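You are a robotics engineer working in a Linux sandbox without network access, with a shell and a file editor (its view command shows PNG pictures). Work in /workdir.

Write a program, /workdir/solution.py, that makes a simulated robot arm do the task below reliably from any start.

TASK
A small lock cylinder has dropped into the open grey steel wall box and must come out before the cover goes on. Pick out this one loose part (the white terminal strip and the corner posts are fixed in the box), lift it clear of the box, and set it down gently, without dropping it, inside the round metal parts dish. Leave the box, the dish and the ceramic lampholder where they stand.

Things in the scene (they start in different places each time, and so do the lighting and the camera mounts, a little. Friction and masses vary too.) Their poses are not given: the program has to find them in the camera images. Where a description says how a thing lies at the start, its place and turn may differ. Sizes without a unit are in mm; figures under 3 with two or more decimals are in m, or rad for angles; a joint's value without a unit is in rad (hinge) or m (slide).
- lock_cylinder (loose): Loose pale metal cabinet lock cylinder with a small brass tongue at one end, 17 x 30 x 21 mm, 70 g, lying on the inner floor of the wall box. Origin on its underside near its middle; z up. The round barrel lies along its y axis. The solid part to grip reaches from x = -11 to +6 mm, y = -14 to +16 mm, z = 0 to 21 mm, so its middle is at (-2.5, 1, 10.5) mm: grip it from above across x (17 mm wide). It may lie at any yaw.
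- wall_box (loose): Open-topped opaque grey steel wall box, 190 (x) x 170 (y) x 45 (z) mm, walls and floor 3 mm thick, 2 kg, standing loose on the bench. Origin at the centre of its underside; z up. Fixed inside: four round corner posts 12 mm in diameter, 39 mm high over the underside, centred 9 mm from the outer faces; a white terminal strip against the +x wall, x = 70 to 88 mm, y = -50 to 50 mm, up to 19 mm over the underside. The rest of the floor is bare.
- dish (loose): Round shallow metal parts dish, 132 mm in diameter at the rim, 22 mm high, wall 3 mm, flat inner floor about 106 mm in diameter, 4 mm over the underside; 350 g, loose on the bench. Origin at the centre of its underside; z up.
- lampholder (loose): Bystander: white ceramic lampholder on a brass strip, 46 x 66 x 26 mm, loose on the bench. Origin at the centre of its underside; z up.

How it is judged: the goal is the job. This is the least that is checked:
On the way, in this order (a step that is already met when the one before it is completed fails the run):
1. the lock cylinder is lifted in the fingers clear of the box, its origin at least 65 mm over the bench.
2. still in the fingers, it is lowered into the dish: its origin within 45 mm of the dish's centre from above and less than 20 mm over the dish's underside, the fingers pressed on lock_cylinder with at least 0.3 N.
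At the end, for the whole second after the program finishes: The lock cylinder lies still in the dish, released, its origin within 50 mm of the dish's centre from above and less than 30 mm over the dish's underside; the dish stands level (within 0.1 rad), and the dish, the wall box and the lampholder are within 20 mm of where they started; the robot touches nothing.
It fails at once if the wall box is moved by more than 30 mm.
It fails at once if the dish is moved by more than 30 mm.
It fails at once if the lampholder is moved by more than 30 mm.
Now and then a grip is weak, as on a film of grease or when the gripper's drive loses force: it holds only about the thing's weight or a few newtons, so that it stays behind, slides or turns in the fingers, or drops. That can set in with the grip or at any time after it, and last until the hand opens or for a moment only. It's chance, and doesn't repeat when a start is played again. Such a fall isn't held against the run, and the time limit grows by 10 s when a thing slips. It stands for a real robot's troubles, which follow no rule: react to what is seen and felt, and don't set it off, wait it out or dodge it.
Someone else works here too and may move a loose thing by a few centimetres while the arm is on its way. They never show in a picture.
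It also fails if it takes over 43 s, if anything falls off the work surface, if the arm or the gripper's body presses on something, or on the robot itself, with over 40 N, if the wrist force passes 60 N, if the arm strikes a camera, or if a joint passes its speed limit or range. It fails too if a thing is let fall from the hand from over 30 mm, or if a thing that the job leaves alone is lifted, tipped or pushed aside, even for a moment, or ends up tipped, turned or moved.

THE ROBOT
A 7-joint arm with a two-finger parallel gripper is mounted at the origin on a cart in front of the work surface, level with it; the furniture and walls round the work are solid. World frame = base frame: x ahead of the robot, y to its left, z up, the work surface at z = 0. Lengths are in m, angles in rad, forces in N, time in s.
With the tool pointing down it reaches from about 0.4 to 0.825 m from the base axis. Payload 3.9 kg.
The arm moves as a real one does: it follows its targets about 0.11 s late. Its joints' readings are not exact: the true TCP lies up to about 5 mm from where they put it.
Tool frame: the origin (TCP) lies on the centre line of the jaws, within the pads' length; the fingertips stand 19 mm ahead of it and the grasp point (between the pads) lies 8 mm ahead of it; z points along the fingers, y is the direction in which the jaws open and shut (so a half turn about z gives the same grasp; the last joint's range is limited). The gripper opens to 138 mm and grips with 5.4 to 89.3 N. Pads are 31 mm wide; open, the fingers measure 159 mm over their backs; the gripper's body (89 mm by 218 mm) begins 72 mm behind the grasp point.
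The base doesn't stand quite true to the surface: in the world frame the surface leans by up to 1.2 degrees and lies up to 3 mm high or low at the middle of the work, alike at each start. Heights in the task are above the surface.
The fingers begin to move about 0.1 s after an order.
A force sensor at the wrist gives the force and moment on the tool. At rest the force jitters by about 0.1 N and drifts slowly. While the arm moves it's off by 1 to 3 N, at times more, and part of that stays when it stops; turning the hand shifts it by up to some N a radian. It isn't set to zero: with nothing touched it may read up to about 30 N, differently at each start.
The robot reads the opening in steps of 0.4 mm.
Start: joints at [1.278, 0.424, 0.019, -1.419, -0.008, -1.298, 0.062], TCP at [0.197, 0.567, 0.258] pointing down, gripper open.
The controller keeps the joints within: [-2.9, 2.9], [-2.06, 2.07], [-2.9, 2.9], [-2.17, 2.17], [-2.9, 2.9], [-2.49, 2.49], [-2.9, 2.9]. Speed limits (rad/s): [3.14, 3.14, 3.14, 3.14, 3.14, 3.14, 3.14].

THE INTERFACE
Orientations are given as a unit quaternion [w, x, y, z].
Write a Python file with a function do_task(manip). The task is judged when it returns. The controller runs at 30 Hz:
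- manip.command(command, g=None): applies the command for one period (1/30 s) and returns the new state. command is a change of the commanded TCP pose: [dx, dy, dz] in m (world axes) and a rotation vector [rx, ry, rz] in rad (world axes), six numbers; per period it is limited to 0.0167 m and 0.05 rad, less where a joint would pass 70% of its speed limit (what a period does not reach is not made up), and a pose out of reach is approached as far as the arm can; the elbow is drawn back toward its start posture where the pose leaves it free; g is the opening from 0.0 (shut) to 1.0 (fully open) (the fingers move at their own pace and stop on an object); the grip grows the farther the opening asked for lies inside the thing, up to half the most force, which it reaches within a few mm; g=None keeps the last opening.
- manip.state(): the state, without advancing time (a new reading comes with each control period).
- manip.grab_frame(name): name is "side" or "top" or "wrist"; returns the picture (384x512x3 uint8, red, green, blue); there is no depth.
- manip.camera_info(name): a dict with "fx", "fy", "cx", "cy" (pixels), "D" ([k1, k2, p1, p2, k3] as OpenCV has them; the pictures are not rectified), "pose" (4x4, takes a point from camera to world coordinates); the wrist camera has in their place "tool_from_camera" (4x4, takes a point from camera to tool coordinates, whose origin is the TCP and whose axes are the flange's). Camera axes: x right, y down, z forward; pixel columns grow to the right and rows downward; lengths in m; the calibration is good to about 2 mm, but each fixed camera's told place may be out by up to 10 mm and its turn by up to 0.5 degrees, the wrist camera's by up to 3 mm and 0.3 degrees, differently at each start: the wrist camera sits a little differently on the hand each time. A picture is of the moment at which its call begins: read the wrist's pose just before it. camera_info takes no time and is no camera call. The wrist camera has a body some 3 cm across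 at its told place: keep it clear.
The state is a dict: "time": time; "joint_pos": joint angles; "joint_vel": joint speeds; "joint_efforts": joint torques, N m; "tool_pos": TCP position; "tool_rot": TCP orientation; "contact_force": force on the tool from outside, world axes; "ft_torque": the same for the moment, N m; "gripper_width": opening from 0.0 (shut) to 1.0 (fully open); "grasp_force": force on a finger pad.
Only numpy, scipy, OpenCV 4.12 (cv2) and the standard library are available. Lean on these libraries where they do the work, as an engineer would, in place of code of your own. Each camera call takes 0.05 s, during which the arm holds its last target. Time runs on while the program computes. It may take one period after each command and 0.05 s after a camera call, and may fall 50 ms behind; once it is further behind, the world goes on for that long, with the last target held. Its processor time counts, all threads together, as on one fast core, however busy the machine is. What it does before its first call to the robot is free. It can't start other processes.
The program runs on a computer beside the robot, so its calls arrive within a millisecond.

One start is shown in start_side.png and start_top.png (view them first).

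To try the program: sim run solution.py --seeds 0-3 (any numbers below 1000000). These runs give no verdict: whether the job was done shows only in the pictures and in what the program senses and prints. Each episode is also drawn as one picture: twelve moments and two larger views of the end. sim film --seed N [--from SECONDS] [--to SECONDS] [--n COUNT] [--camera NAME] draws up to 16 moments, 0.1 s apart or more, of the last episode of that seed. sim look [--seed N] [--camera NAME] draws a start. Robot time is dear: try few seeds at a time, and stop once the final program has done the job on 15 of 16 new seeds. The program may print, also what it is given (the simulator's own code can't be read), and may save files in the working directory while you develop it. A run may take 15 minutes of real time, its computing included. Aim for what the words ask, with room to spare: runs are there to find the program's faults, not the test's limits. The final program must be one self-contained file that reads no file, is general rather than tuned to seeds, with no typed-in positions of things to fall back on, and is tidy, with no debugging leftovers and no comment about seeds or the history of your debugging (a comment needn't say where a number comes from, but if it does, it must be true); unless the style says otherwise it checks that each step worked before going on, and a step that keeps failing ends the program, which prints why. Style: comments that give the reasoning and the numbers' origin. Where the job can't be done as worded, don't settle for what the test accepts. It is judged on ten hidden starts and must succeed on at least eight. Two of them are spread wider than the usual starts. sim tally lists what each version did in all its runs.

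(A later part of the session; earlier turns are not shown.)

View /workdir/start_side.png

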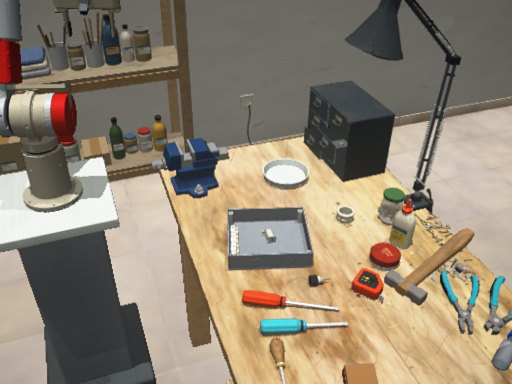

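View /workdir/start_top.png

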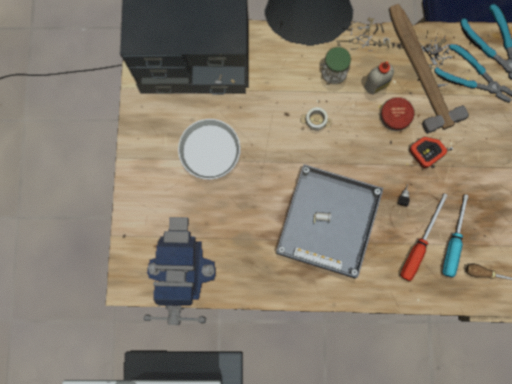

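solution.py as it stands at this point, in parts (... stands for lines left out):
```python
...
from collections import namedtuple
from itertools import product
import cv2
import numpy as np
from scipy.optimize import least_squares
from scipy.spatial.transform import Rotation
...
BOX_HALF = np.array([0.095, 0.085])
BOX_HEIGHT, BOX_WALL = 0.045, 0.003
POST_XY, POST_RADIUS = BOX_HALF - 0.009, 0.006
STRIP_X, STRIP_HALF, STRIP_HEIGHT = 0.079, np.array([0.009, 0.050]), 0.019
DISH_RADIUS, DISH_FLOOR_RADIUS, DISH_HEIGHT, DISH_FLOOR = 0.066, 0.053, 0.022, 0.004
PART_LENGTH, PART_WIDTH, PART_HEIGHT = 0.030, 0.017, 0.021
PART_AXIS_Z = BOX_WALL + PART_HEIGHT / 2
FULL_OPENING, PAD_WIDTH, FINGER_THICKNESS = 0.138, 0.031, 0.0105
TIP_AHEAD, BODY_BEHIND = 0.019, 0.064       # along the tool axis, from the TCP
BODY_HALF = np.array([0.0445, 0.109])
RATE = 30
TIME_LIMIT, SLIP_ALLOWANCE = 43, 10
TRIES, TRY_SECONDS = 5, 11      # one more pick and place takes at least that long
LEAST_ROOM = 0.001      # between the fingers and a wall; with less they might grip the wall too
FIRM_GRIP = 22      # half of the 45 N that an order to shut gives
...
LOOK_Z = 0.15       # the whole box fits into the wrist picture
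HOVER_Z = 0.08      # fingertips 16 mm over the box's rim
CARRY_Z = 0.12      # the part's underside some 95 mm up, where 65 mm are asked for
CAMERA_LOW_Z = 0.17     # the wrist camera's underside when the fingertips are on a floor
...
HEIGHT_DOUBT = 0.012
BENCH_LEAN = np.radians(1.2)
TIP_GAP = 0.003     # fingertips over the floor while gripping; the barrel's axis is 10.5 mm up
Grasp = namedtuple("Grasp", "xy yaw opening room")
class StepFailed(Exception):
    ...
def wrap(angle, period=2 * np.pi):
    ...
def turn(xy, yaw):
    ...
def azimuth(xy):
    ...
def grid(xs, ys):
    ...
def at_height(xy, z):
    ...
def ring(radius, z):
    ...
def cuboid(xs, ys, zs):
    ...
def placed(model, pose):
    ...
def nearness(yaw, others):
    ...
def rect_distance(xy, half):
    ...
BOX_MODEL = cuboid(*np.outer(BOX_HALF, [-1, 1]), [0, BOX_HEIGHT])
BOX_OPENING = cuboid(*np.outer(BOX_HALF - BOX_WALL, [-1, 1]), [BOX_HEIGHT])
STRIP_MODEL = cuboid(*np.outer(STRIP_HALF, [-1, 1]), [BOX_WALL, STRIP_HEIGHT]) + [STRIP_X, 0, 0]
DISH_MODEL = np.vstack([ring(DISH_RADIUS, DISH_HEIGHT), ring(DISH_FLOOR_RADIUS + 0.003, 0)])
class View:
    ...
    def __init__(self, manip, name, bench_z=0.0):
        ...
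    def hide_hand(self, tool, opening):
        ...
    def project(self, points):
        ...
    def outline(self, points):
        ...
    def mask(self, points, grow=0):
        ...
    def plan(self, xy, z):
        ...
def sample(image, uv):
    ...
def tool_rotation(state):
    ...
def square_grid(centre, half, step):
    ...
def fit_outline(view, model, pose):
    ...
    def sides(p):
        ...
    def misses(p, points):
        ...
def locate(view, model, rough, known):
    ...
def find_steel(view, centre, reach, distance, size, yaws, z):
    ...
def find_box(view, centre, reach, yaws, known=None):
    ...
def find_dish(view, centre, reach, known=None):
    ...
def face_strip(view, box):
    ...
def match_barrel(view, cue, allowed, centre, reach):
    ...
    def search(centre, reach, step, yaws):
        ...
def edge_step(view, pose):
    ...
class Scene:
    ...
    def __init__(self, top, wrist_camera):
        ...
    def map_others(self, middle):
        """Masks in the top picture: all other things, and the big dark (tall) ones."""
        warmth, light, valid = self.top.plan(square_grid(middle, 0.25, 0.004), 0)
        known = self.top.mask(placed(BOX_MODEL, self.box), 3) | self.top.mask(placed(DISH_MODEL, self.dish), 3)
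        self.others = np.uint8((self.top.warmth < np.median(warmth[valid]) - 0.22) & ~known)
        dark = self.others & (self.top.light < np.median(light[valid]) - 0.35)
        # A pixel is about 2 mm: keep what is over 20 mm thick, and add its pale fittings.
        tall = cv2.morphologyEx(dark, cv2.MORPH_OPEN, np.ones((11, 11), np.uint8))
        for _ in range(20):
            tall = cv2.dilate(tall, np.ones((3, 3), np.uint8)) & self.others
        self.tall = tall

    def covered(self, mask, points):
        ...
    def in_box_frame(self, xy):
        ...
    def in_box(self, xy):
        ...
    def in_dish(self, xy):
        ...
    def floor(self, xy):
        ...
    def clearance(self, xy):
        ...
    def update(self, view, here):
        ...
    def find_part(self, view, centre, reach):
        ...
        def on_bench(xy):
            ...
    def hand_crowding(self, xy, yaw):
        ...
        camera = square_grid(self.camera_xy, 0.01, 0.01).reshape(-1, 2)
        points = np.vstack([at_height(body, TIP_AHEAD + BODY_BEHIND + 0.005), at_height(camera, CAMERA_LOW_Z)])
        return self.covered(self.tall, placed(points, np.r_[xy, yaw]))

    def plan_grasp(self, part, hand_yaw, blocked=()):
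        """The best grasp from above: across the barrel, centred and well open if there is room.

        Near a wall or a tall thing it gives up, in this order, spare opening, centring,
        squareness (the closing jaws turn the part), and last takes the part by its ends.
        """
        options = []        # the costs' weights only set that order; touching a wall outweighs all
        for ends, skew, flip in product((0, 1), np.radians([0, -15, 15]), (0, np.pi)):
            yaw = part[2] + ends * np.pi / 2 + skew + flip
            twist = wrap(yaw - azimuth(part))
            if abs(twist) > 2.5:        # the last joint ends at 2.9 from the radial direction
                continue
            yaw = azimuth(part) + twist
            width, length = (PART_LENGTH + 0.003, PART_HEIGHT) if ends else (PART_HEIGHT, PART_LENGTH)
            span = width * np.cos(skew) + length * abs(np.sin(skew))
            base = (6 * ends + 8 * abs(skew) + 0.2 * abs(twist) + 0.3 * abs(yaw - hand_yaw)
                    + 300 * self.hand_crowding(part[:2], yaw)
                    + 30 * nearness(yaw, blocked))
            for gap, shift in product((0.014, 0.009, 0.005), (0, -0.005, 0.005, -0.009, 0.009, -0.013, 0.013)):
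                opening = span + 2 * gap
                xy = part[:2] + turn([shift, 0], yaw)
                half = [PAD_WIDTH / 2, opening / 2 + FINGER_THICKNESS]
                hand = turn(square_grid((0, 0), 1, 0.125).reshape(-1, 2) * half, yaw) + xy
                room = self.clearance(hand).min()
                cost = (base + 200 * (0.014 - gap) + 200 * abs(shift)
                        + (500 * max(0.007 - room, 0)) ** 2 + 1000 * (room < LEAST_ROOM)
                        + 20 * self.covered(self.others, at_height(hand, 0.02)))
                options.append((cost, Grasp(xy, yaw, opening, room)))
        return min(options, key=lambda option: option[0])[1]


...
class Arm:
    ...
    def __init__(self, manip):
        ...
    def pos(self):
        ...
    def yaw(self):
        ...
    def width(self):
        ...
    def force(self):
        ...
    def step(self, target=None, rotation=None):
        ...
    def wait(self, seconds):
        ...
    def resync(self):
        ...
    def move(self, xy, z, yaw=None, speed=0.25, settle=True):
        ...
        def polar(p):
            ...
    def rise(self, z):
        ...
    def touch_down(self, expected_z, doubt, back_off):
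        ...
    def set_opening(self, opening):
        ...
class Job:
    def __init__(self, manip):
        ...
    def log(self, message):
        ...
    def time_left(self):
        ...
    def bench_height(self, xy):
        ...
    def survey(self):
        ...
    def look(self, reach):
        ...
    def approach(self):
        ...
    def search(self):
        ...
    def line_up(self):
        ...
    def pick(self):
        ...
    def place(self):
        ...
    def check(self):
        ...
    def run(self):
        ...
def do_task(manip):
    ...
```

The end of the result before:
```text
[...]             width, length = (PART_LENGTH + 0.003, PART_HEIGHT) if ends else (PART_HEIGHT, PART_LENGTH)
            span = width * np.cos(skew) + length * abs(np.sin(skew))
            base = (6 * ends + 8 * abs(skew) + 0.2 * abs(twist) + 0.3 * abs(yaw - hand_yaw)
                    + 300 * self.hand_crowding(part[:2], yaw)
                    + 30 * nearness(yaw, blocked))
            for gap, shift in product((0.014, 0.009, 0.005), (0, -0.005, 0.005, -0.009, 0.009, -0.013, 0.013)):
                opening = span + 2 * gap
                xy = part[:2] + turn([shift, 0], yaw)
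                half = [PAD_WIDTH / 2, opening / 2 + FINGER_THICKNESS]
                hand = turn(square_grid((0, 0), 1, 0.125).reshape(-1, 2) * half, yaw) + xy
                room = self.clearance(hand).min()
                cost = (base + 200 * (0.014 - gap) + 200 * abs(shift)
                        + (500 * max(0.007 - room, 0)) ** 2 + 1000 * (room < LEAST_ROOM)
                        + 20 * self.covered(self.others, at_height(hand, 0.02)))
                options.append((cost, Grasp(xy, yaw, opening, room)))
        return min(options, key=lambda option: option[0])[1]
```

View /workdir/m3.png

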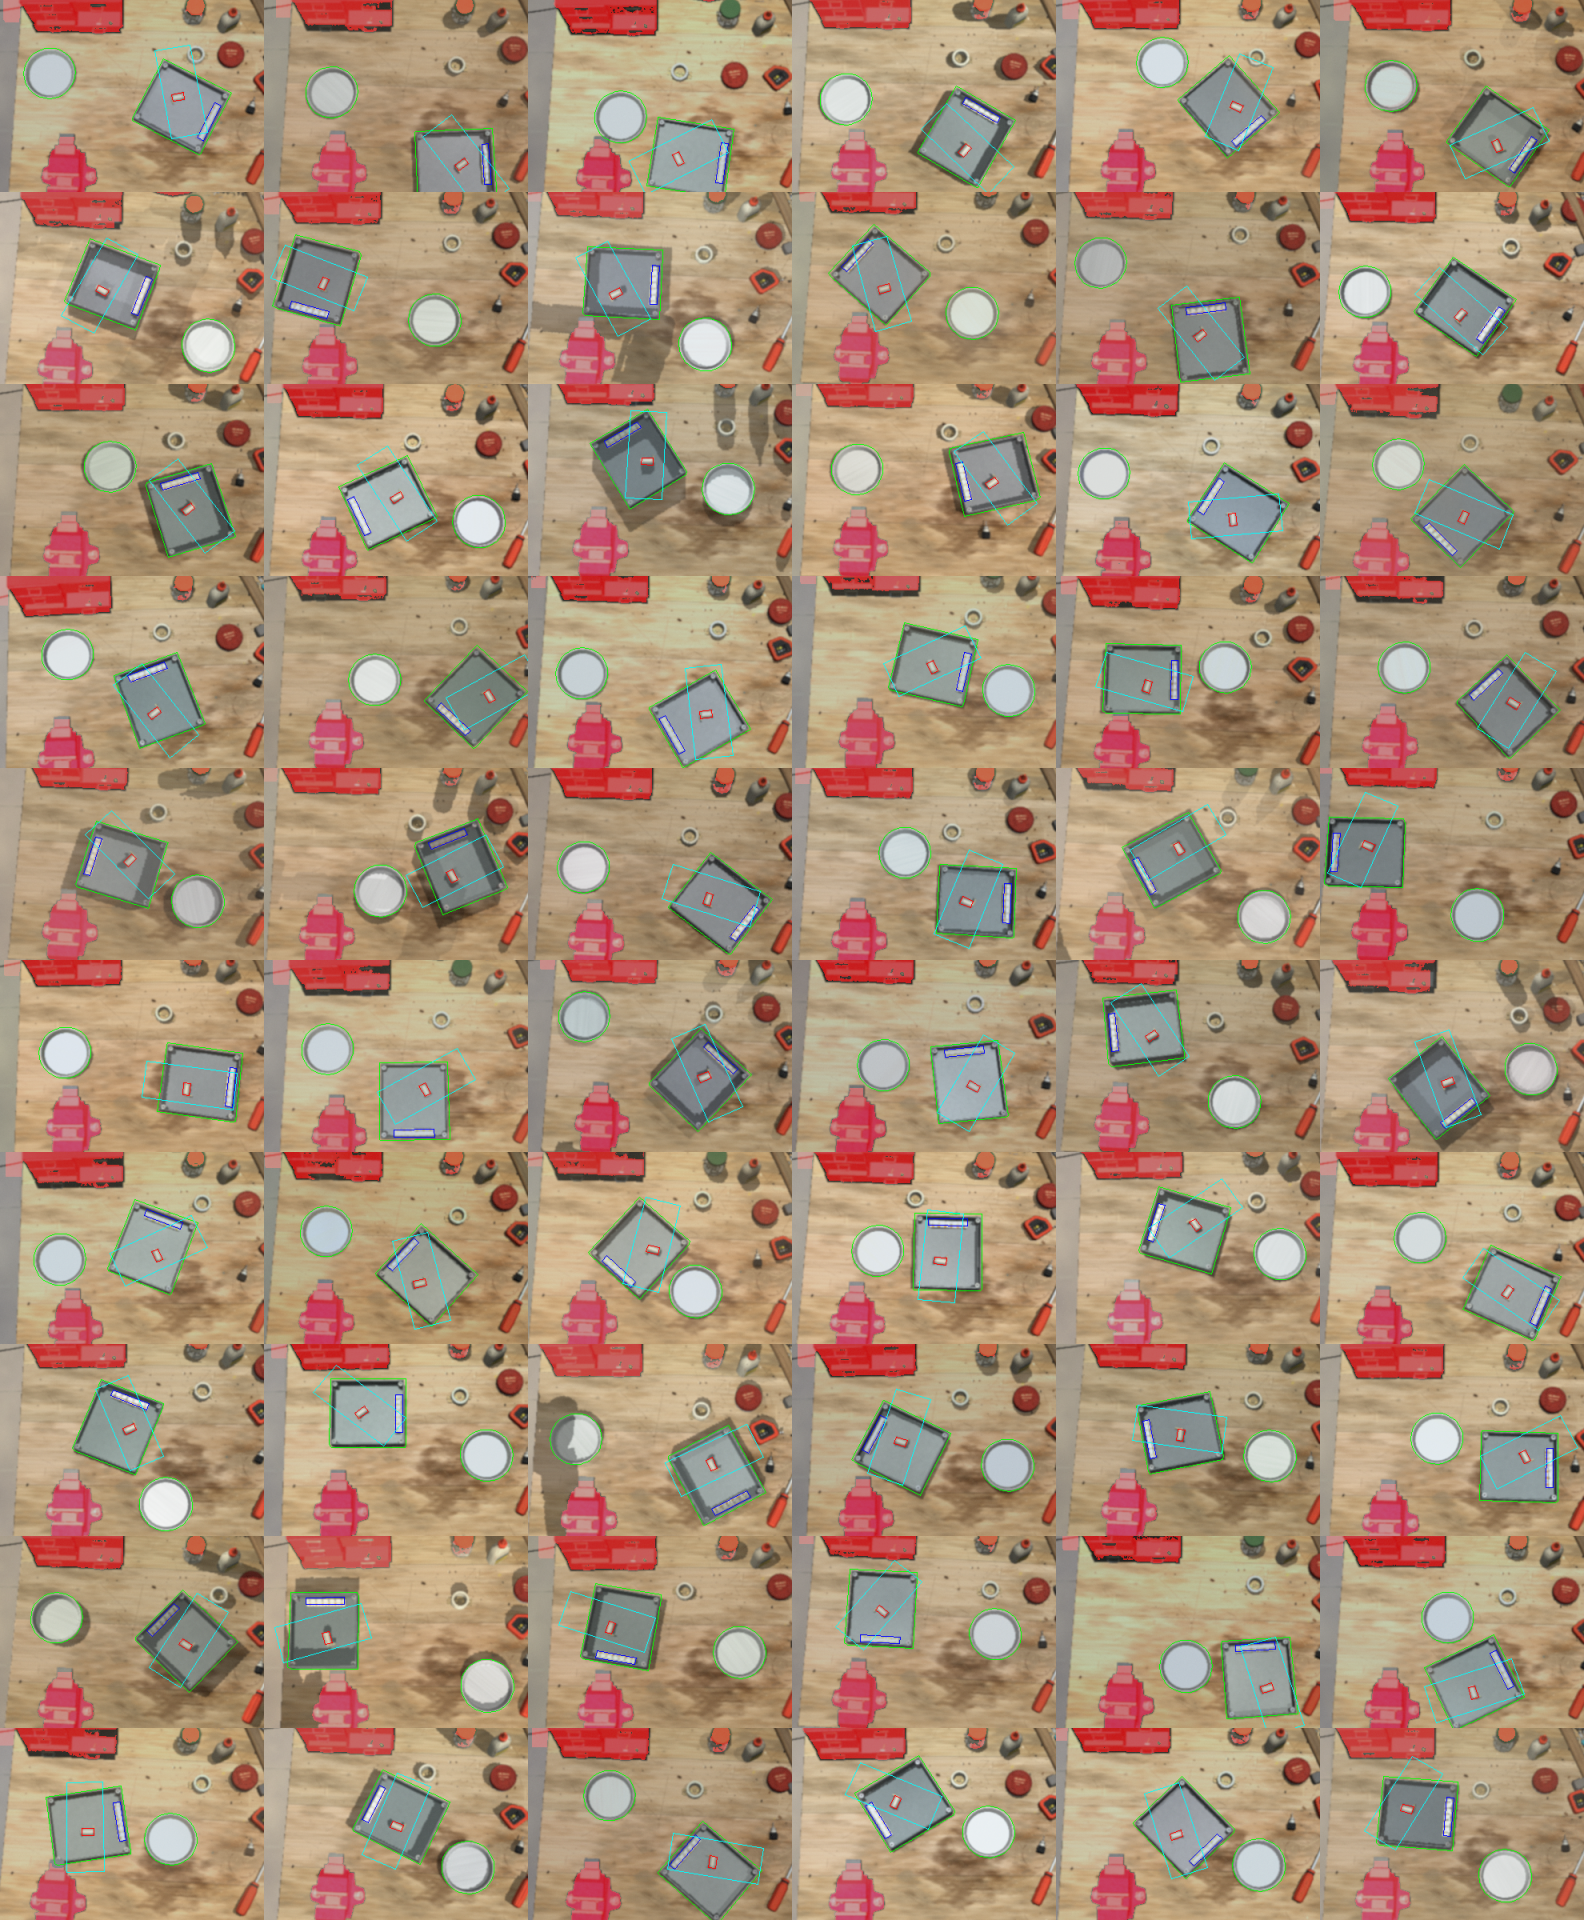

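```bash
cd /workdir; sed -i 's/for _ in range(20):/for _ in range(26):/; s/it gives up, in this order,/it gives up, roughly in order,/' solution.py; sim run solution.py --seeds 1001-1004; sim run solution.py --seeds 1005-1008
```

```text
seed 1001: ran (17.84 s, 0.34 s of it while the program computed)
  peaks (forces smoothed over 0.04 s; joint_speed as a share of its limit): {'wrist_N': 9.52, 'joint_speed': 0.19}
  printed:
      8.3 s: gripped 16.7 mm with 45 N
     16.4 s: the part lies in the dish, 5 mm from its centre; the dish is seen 0 mm from where it was before the set-down
seed 1002: ran (18.27 s, 0.43 s of it while the program computed)
  peaks (forces smoothed over 0.04 s; joint_speed as a share of its limit): {'wrist_N': 8.91, 'joint_speed': 0.28}
  printed:
      9.5 s: gripped 16.7 mm with 45 N
     16.8 s: the part lies in the dish, 1 mm from its centre; the dish is seen 0 mm from where it was before the set-down
seed 1003: ran (17.84 s, 0.38 s of it while the program computed)
  peaks (forces smoothed over 0.04 s; joint_speed as a share of its limit): {'wrist_N': 11.01, 'joint_speed': 0.19}
  printed:
      8.7 s: gripped 16.7 mm with 45 N
     16.4 s: the part lies in the dish, 1 mm from its centre; the dish is seen 0 mm from where it was before the set-down
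seed 1004: ran (26.23 s, 0.47 s of it while the program computed)
  peaks (forces smoothed over 0.04 s; joint_speed as a share of its limit): {'wrist_N': 11.02, 'joint_speed': 0.21}
  printed:
      8.0 s: gripped 16.7 mm with 45 N
     11.7 s: the grip weakened during the lift, so the part was put back
     17.1 s: gripped 16.7 mm with 45 N
     24.8 s: the part lies in the dish, 2 mm from its centre; the dish is seen 0 mm from where it was before the set-down
seed 1001 drawn, picture: /workdir/pics/film_28_1001.png
seed 1002 drawn, picture: /workdir/pics/film_28_1002.png
seed 1003 drawn, picture: /workdir/pics/film_28_1003.png
seed 1004 drawn, picture: /workdir/pics/film_28_1004.png
4 run
seed 1005: ran (17.88 s, 0.38 s of it while the program computed)
  peaks (forces smoothed over 0.04 s; joint_speed as a share of its limit): {'wrist_N': 7.9, 'joint_speed': 0.18}
  printed:
      8.3 s: gripped 16.7 mm with 45 N
     16.5 s: the part lies in the dish, 3 mm from its centre; the dish is seen 0 mm from where it was before the set-down
seed 1006: ran (17.76 s, 0.42 s of it while the program computed)
  peaks (forces smoothed over 0.04 s; joint_speed as a share of its limit): {'wrist_N': 12.43, 'joint_speed': 0.2}
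  printed:
      8.8 s: gripped 16.7 mm with 45 N
     16.3 s: the part lies in the dish, 2 mm from its centre; the dish is seen 0 mm from where it was before the set-down
seed 1007: ran (18.31 s, 0.44 s of it while the program computed)
  peaks (forces smoothed over 0.04 s; joint_speed as a share of its limit): {'wrist_N': 7.75, 'joint_speed': 0.38}
  printed:
      9.4 s: gripped 16.7 mm with 45 N
     16.8 s: the part lies in the dish, 1 mm from its centre; the dish is seen 0 mm from where it was before the set-down
seed 1008: ran (18.66 s, 0.39 s of it while the program computed)
  peaks (forces smoothed over 0.04 s; joint_speed as a share of its limit): {'wrist_N': 10.34, 'joint_speed': 0.31}
  printed:
      9.6 s: gripped 16.7 mm with 45 N
     17.2 s: the part lies in the dish, 1 mm from its centre; the dish is seen 0 mm from where it was before the set-down
seed 1005 drawn, picture: /workdir/pics/film_32_1005.png
seed 1006 drawn, picture: /workdir/pics/film_32_1006.png
seed 1007 drawn, picture: /workdir/pics/film_32_1007.png
seed 1008 drawn, picture: /workdir/pics/film_32_1008.png
4 run
```

View /workdir/pics/film_28_1004.png

View /workdir/pics/film_32_1006.png

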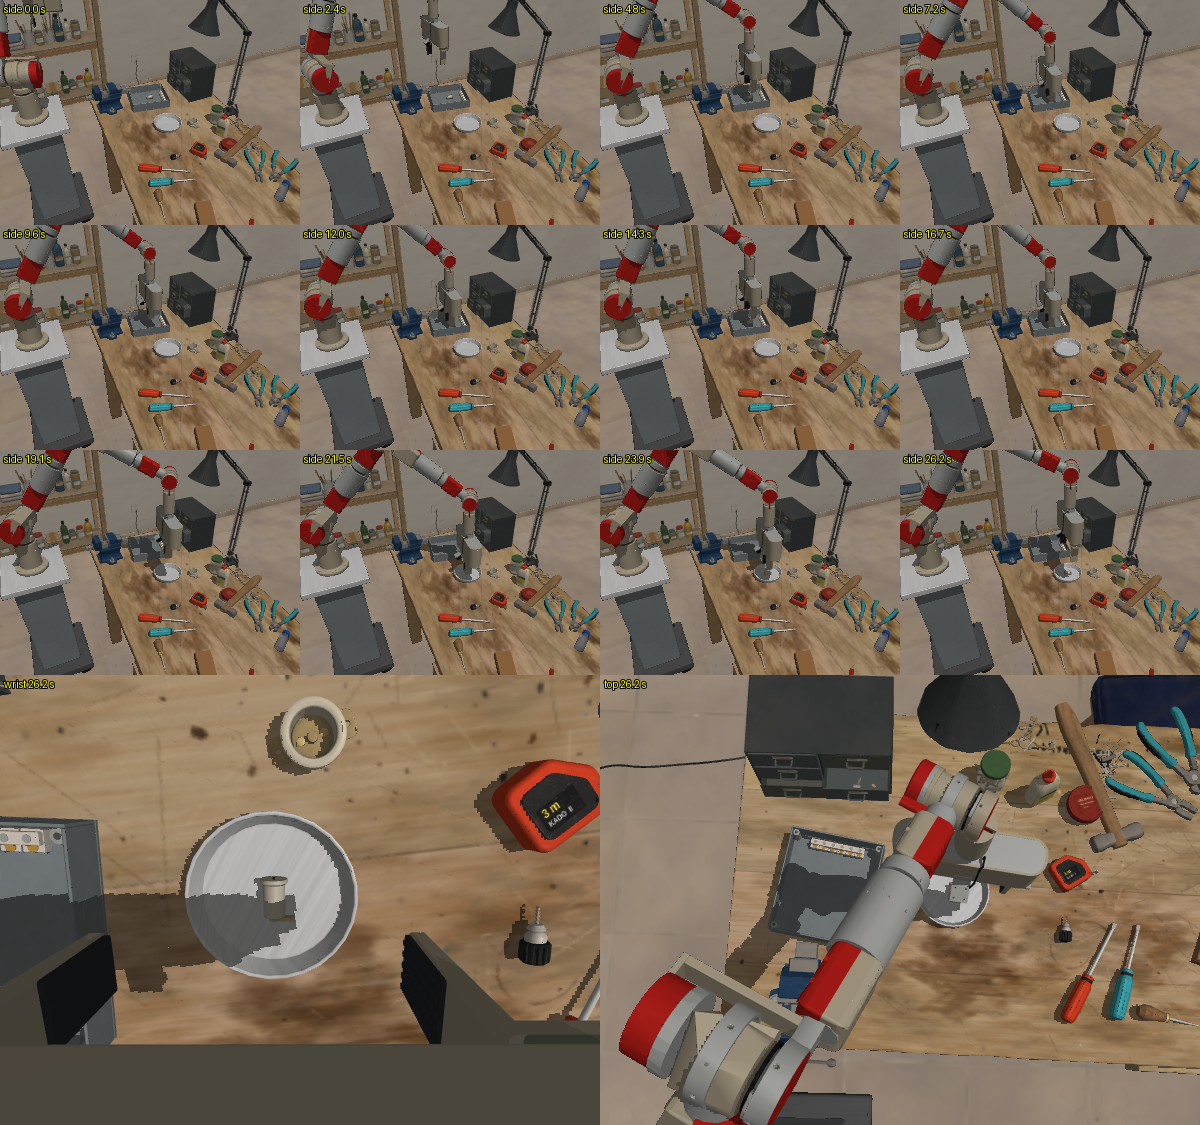

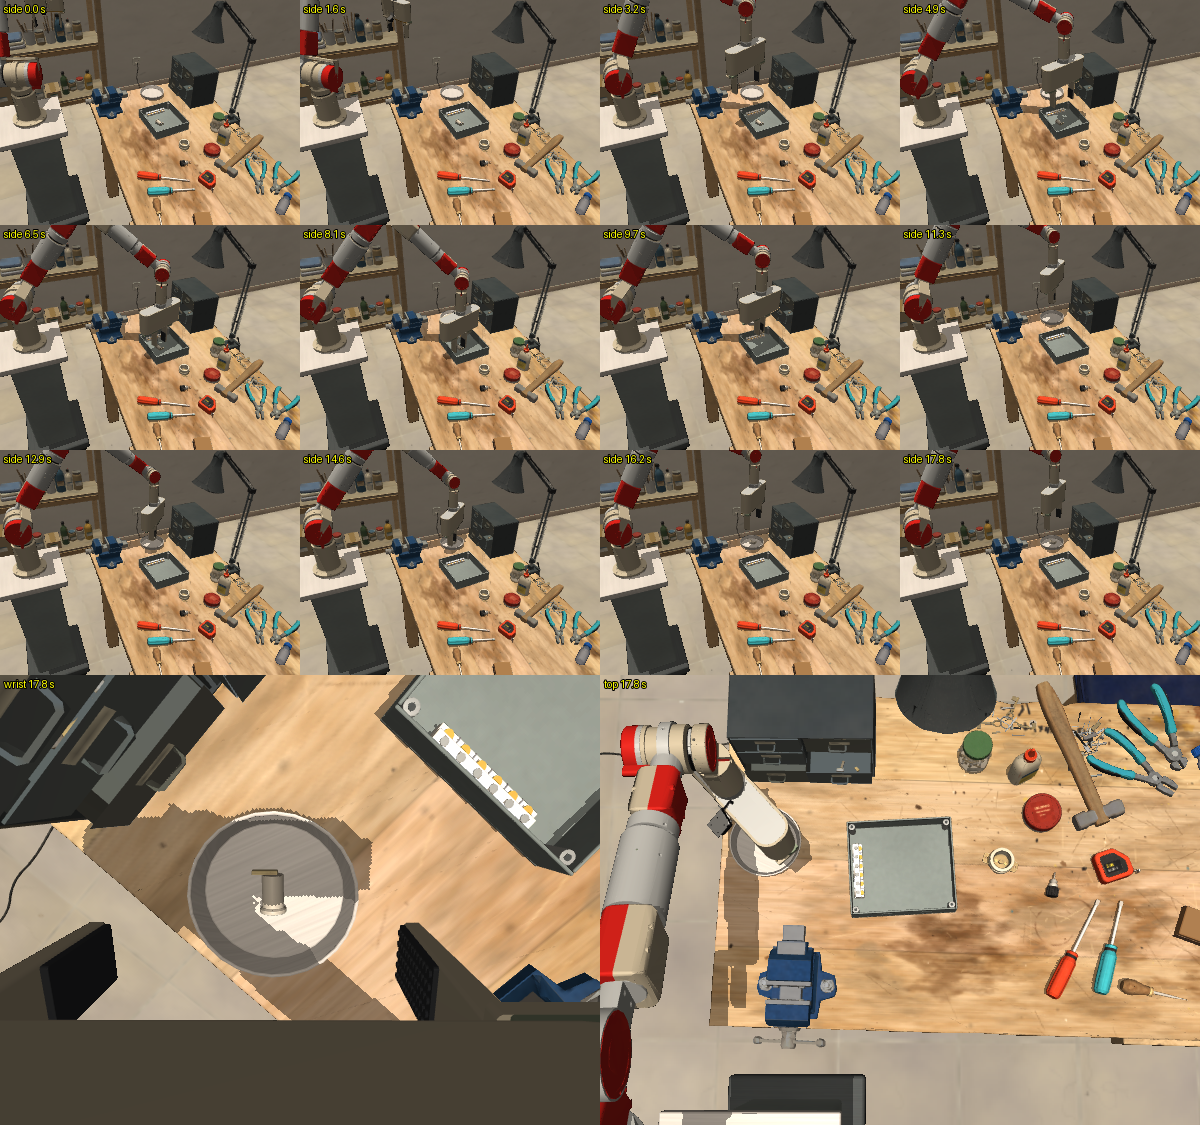

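```bash
cd /workdir; sim run solution.py --seeds 1009-1012; sim run solution.py --seeds 1013-1016; python3 - <<'E'
import cv2,glob,numpy as np
T=[]
for s in range(1001,1017):
    im=cv2.imread(glob.glob(f'pics/film_*_{s}.png')[-1])
    a=im[50:200,70:260];b=im[500:650,970:1160]
    t=np.hstack([np.vstack([a,b]),cv2.resize(im[675:,:600],(400,300),interpolation=cv2.INTER_AREA)]);cv2.putText(t,str(s),(200,290),0,.7,(0,255,255),2);T.append(t)
T+=[T[0]*0]*2
cv2.imwrite('m.png',np.vstack([np.hstack(T[k:k+3]) for k in range(0,18,3)]))
E
```

View /workdir/m.png

```text
seed 1009: ran (17.79 s, 0.46 s of it while the program computed)
  peaks (forces smoothed over 0.04 s; joint_speed as a share of its limit): {'wrist_N': 8.67, 'joint_speed': 0.2}
  printed:
      8.5 s: gripped 16.7 mm with 45 N
     16.4 s: the part lies in the dish, 2 mm from its centre; the dish is seen 0 mm from where it was before the set-down
seed 1010: ran (28.05 s, 0.55 s of it while the program computed)
  peaks (forces smoothed over 0.04 s; joint_speed as a share of its limit): {'wrist_N': 9.51, 'joint_speed': 0.2}
  printed:
      9.5 s: gripped 16.7 mm with 45 N
     13.3 s: the grip weakened during the lift, so the part was put back
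     18.7 s: gripped 16.7 mm with 45 N
     26.6 s: the part lies in the dish, 5 mm from its centre; the dish is seen 0 mm from where it was before the set-down
seed 1011: ran (19.44 s, 0.38 s of it while the program computed)
  peaks (forces smoothed over 0.04 s; joint_speed as a share of its limit): {'wrist_N': 10.21, 'joint_speed': 0.25}
  printed:
     10.0 s: gripped 16.7 mm with 45 N
     18.0 s: the part lies in the dish, 6 mm from its centre; the dish is seen 0 mm from where it was before the set-down
seed 1012: ran (17.73 s, 0.47 s of it while the program computed)
  peaks (forces smoothed over 0.04 s; joint_speed as a share of its limit): {'wrist_N': 11.01, 'joint_speed': 0.21}
  printed:
      8.4 s: gripped 16.7 mm with 45 N
     16.3 s: the part lies in the dish, 2 mm from its centre; the dish is seen 0 mm from where it was before the set-down
seed 1009 drawn, picture: /workdir/pics/film_36_1009.png
seed 1010 drawn, picture: /workdir/pics/film_36_1010.png
seed 1011 drawn, picture: /workdir/pics/film_36_1011.png
seed 1012 drawn, picture: /workdir/pics/film_36_1012.png
4 run
seed 1013: ran (18.12 s, 0.38 s of it while the program computed)
  peaks (forces smoothed over 0.04 s; joint_speed as a share of its limit): {'wrist_N': 8.15, 'joint_speed': 0.22}
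  printed:
      8.2 s: gripped 16.7 mm with 45 N
     16.7 s: the part lies in the dish, 1 mm from its centre; the dish is seen 0 mm from where it was before the set-down
seed 1014: ran (17.84 s, 0.41 s of it while the program computed)
  peaks (forces smoothed over 0.04 s; joint_speed as a share of its limit): {'wrist_N': 11.44, 'joint_speed': 0.22}
  printed:
      8.9 s: gripped 16.7 mm with 45 N
     16.4 s: the part lies in the dish, 4 mm from its centre; the dish is seen 0 mm from where it was before the set-down
seed 1015: ran (17.47 s, 0.37 s of it while the program computed)
  peaks (forces smoothed over 0.04 s; joint_speed as a share of its limit): {'wrist_N': 8.41, 'joint_speed': 0.21}
  printed:
      8.6 s: gripped 16.7 mm with 45 N
     16.0 s: the part lies in the dish, 5 mm from its centre; the dish is seen 0 mm from where it was before the set-down
seed 1016: ran (17.29 s, 0.39 s of it while the program computed)
  peaks (forces smoothed over 0.04 s; joint_speed as a share of its limit): {'wrist_N': 10.94, 'joint_speed': 0.21}
  printed:
      8.3 s: gripped 16.7 mm with 45 N
     15.9 s: the part lies in the dish, 6 mm from its centre; the dish is seen 0 mm from where it was before the set-down
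seed 1013 drawn, picture: /workdir/pics/film_40_1013.png
seed 1014 drawn, picture: /workdir/pics/film_40_1014.png
seed 1015 drawn, picture: /workdir/pics/film_40_1015.png
seed 1016 drawn, picture: /workdir/pics/film_40_1016.png
4 run
```

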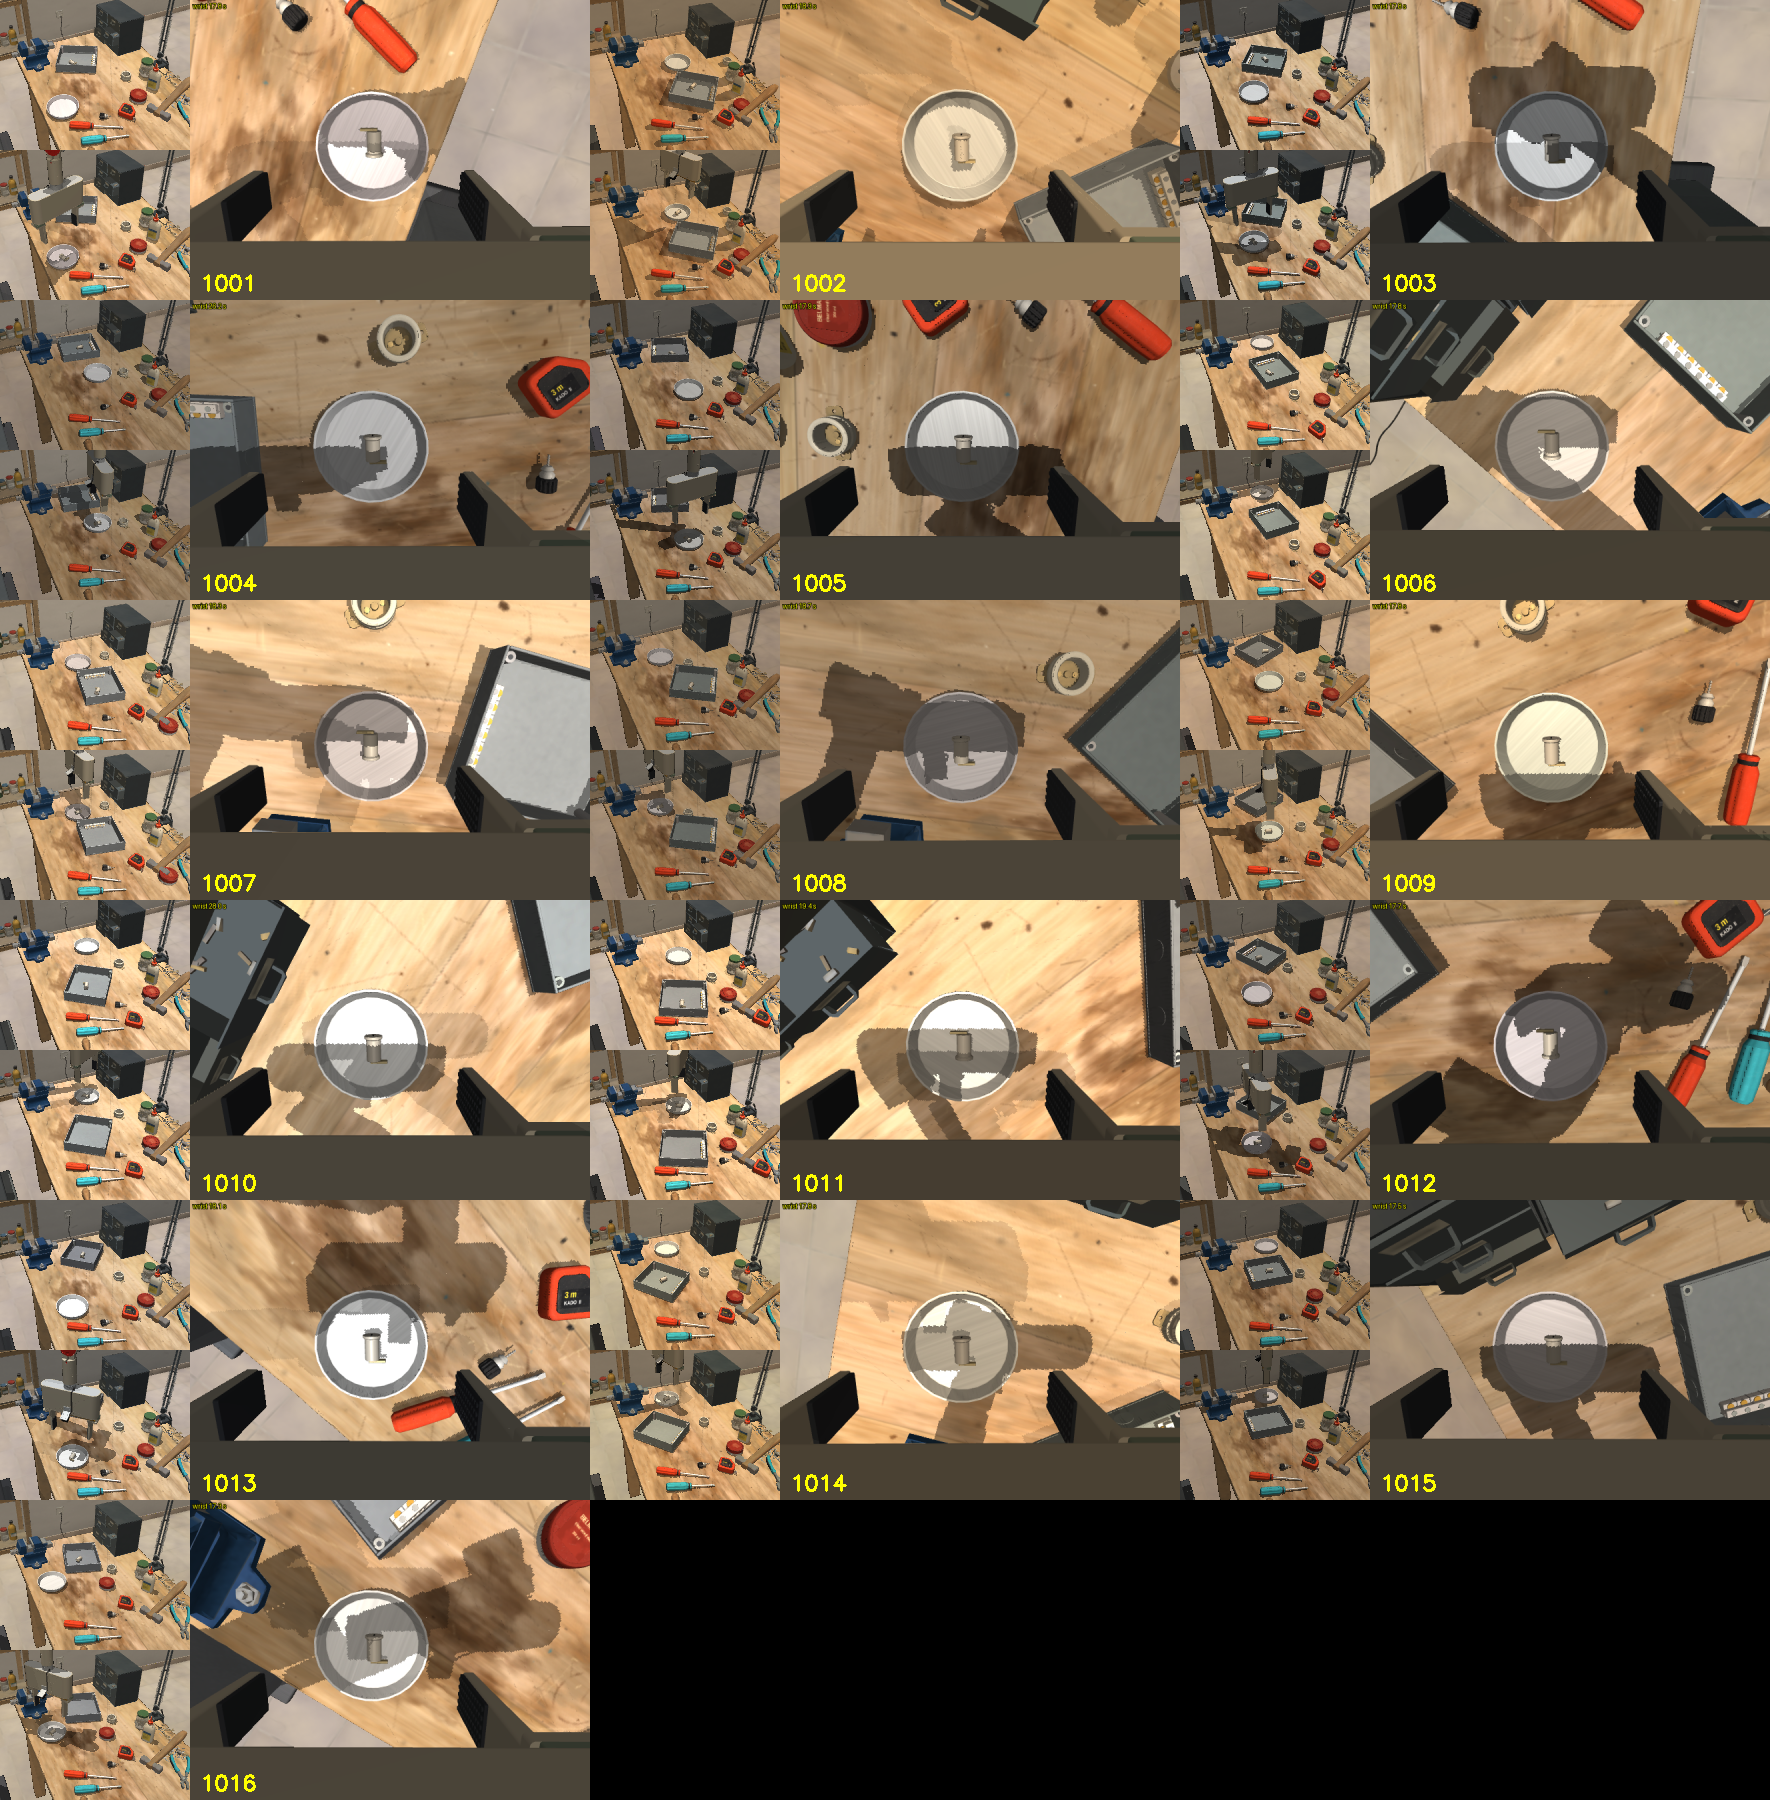

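```bash
cd /workdir; sim tally | tail -30; grep -n "print\|open(\|seed" solution.py; rm -rf dev.py s_dbg.py t.py probe.py __pycache__
```

```text
version 1, probe.py: 1 runs, on seeds 1; peak wrist force 1 N, highest fall 0 mm, largest shift of a thing to be left alone 0 mm
version 2, probe.py: 1 runs, on seeds 1; peak wrist force 4 N, highest fall 0 mm, largest shift of a thing to be left alone 0 mm
version 3, dev.py: 3 runs, on seeds 8,20,24; peak wrist force 2 N, highest fall 0 mm, largest shift of a thing to be left alone 0 mm
version 4, dev.py: 3 runs, on seeds 8,20,24; peak wrist force 14 N, highest fall 0 mm, largest shift of a thing to be left alone 8 mm
version 5, dev.py: 4 runs, on seeds 5,30,34,60; peak wrist force 8 N, highest fall 0 mm, largest shift of a thing to be left alone 0 mm
version 6, dev.py: 4 runs, on seeds 1,3-4,11; peak wrist force 15 N, highest fall 86 mm, largest shift of a thing to be left alone 16 mm
version 7, dev.py: 2 runs, on seeds 14,29; peak wrist force 8 N, highest fall 56 mm, largest shift of a thing to be left alone 122 mm
version 8, dev.py: 2 runs, on seeds 22,37; peak wrist force 19 N, highest fall 76 mm, largest shift of a thing to be left alone 261 mm
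version 9, dev.py: 2 runs, on seeds 14,29; peak wrist force 12 N, highest fall 62 mm, largest shift of a thing to be left alone 0 mm
version 10, dev.py: 2 runs, on seeds 22,37; peak wrist force 13 N, highest fall 77 mm, largest shift of a thing to be left alone 0 mm
version 11, solution.py as it stands: 16 runs, on seeds 1001-1016; peak wrist force 12 N, highest fall 0 mm, largest shift of a thing to be left alone 0 mm
609:        print(f"{self.arm.state['time']:5.1f} s: {message}")
776:        print(f"Giving up: {trouble}.")
```

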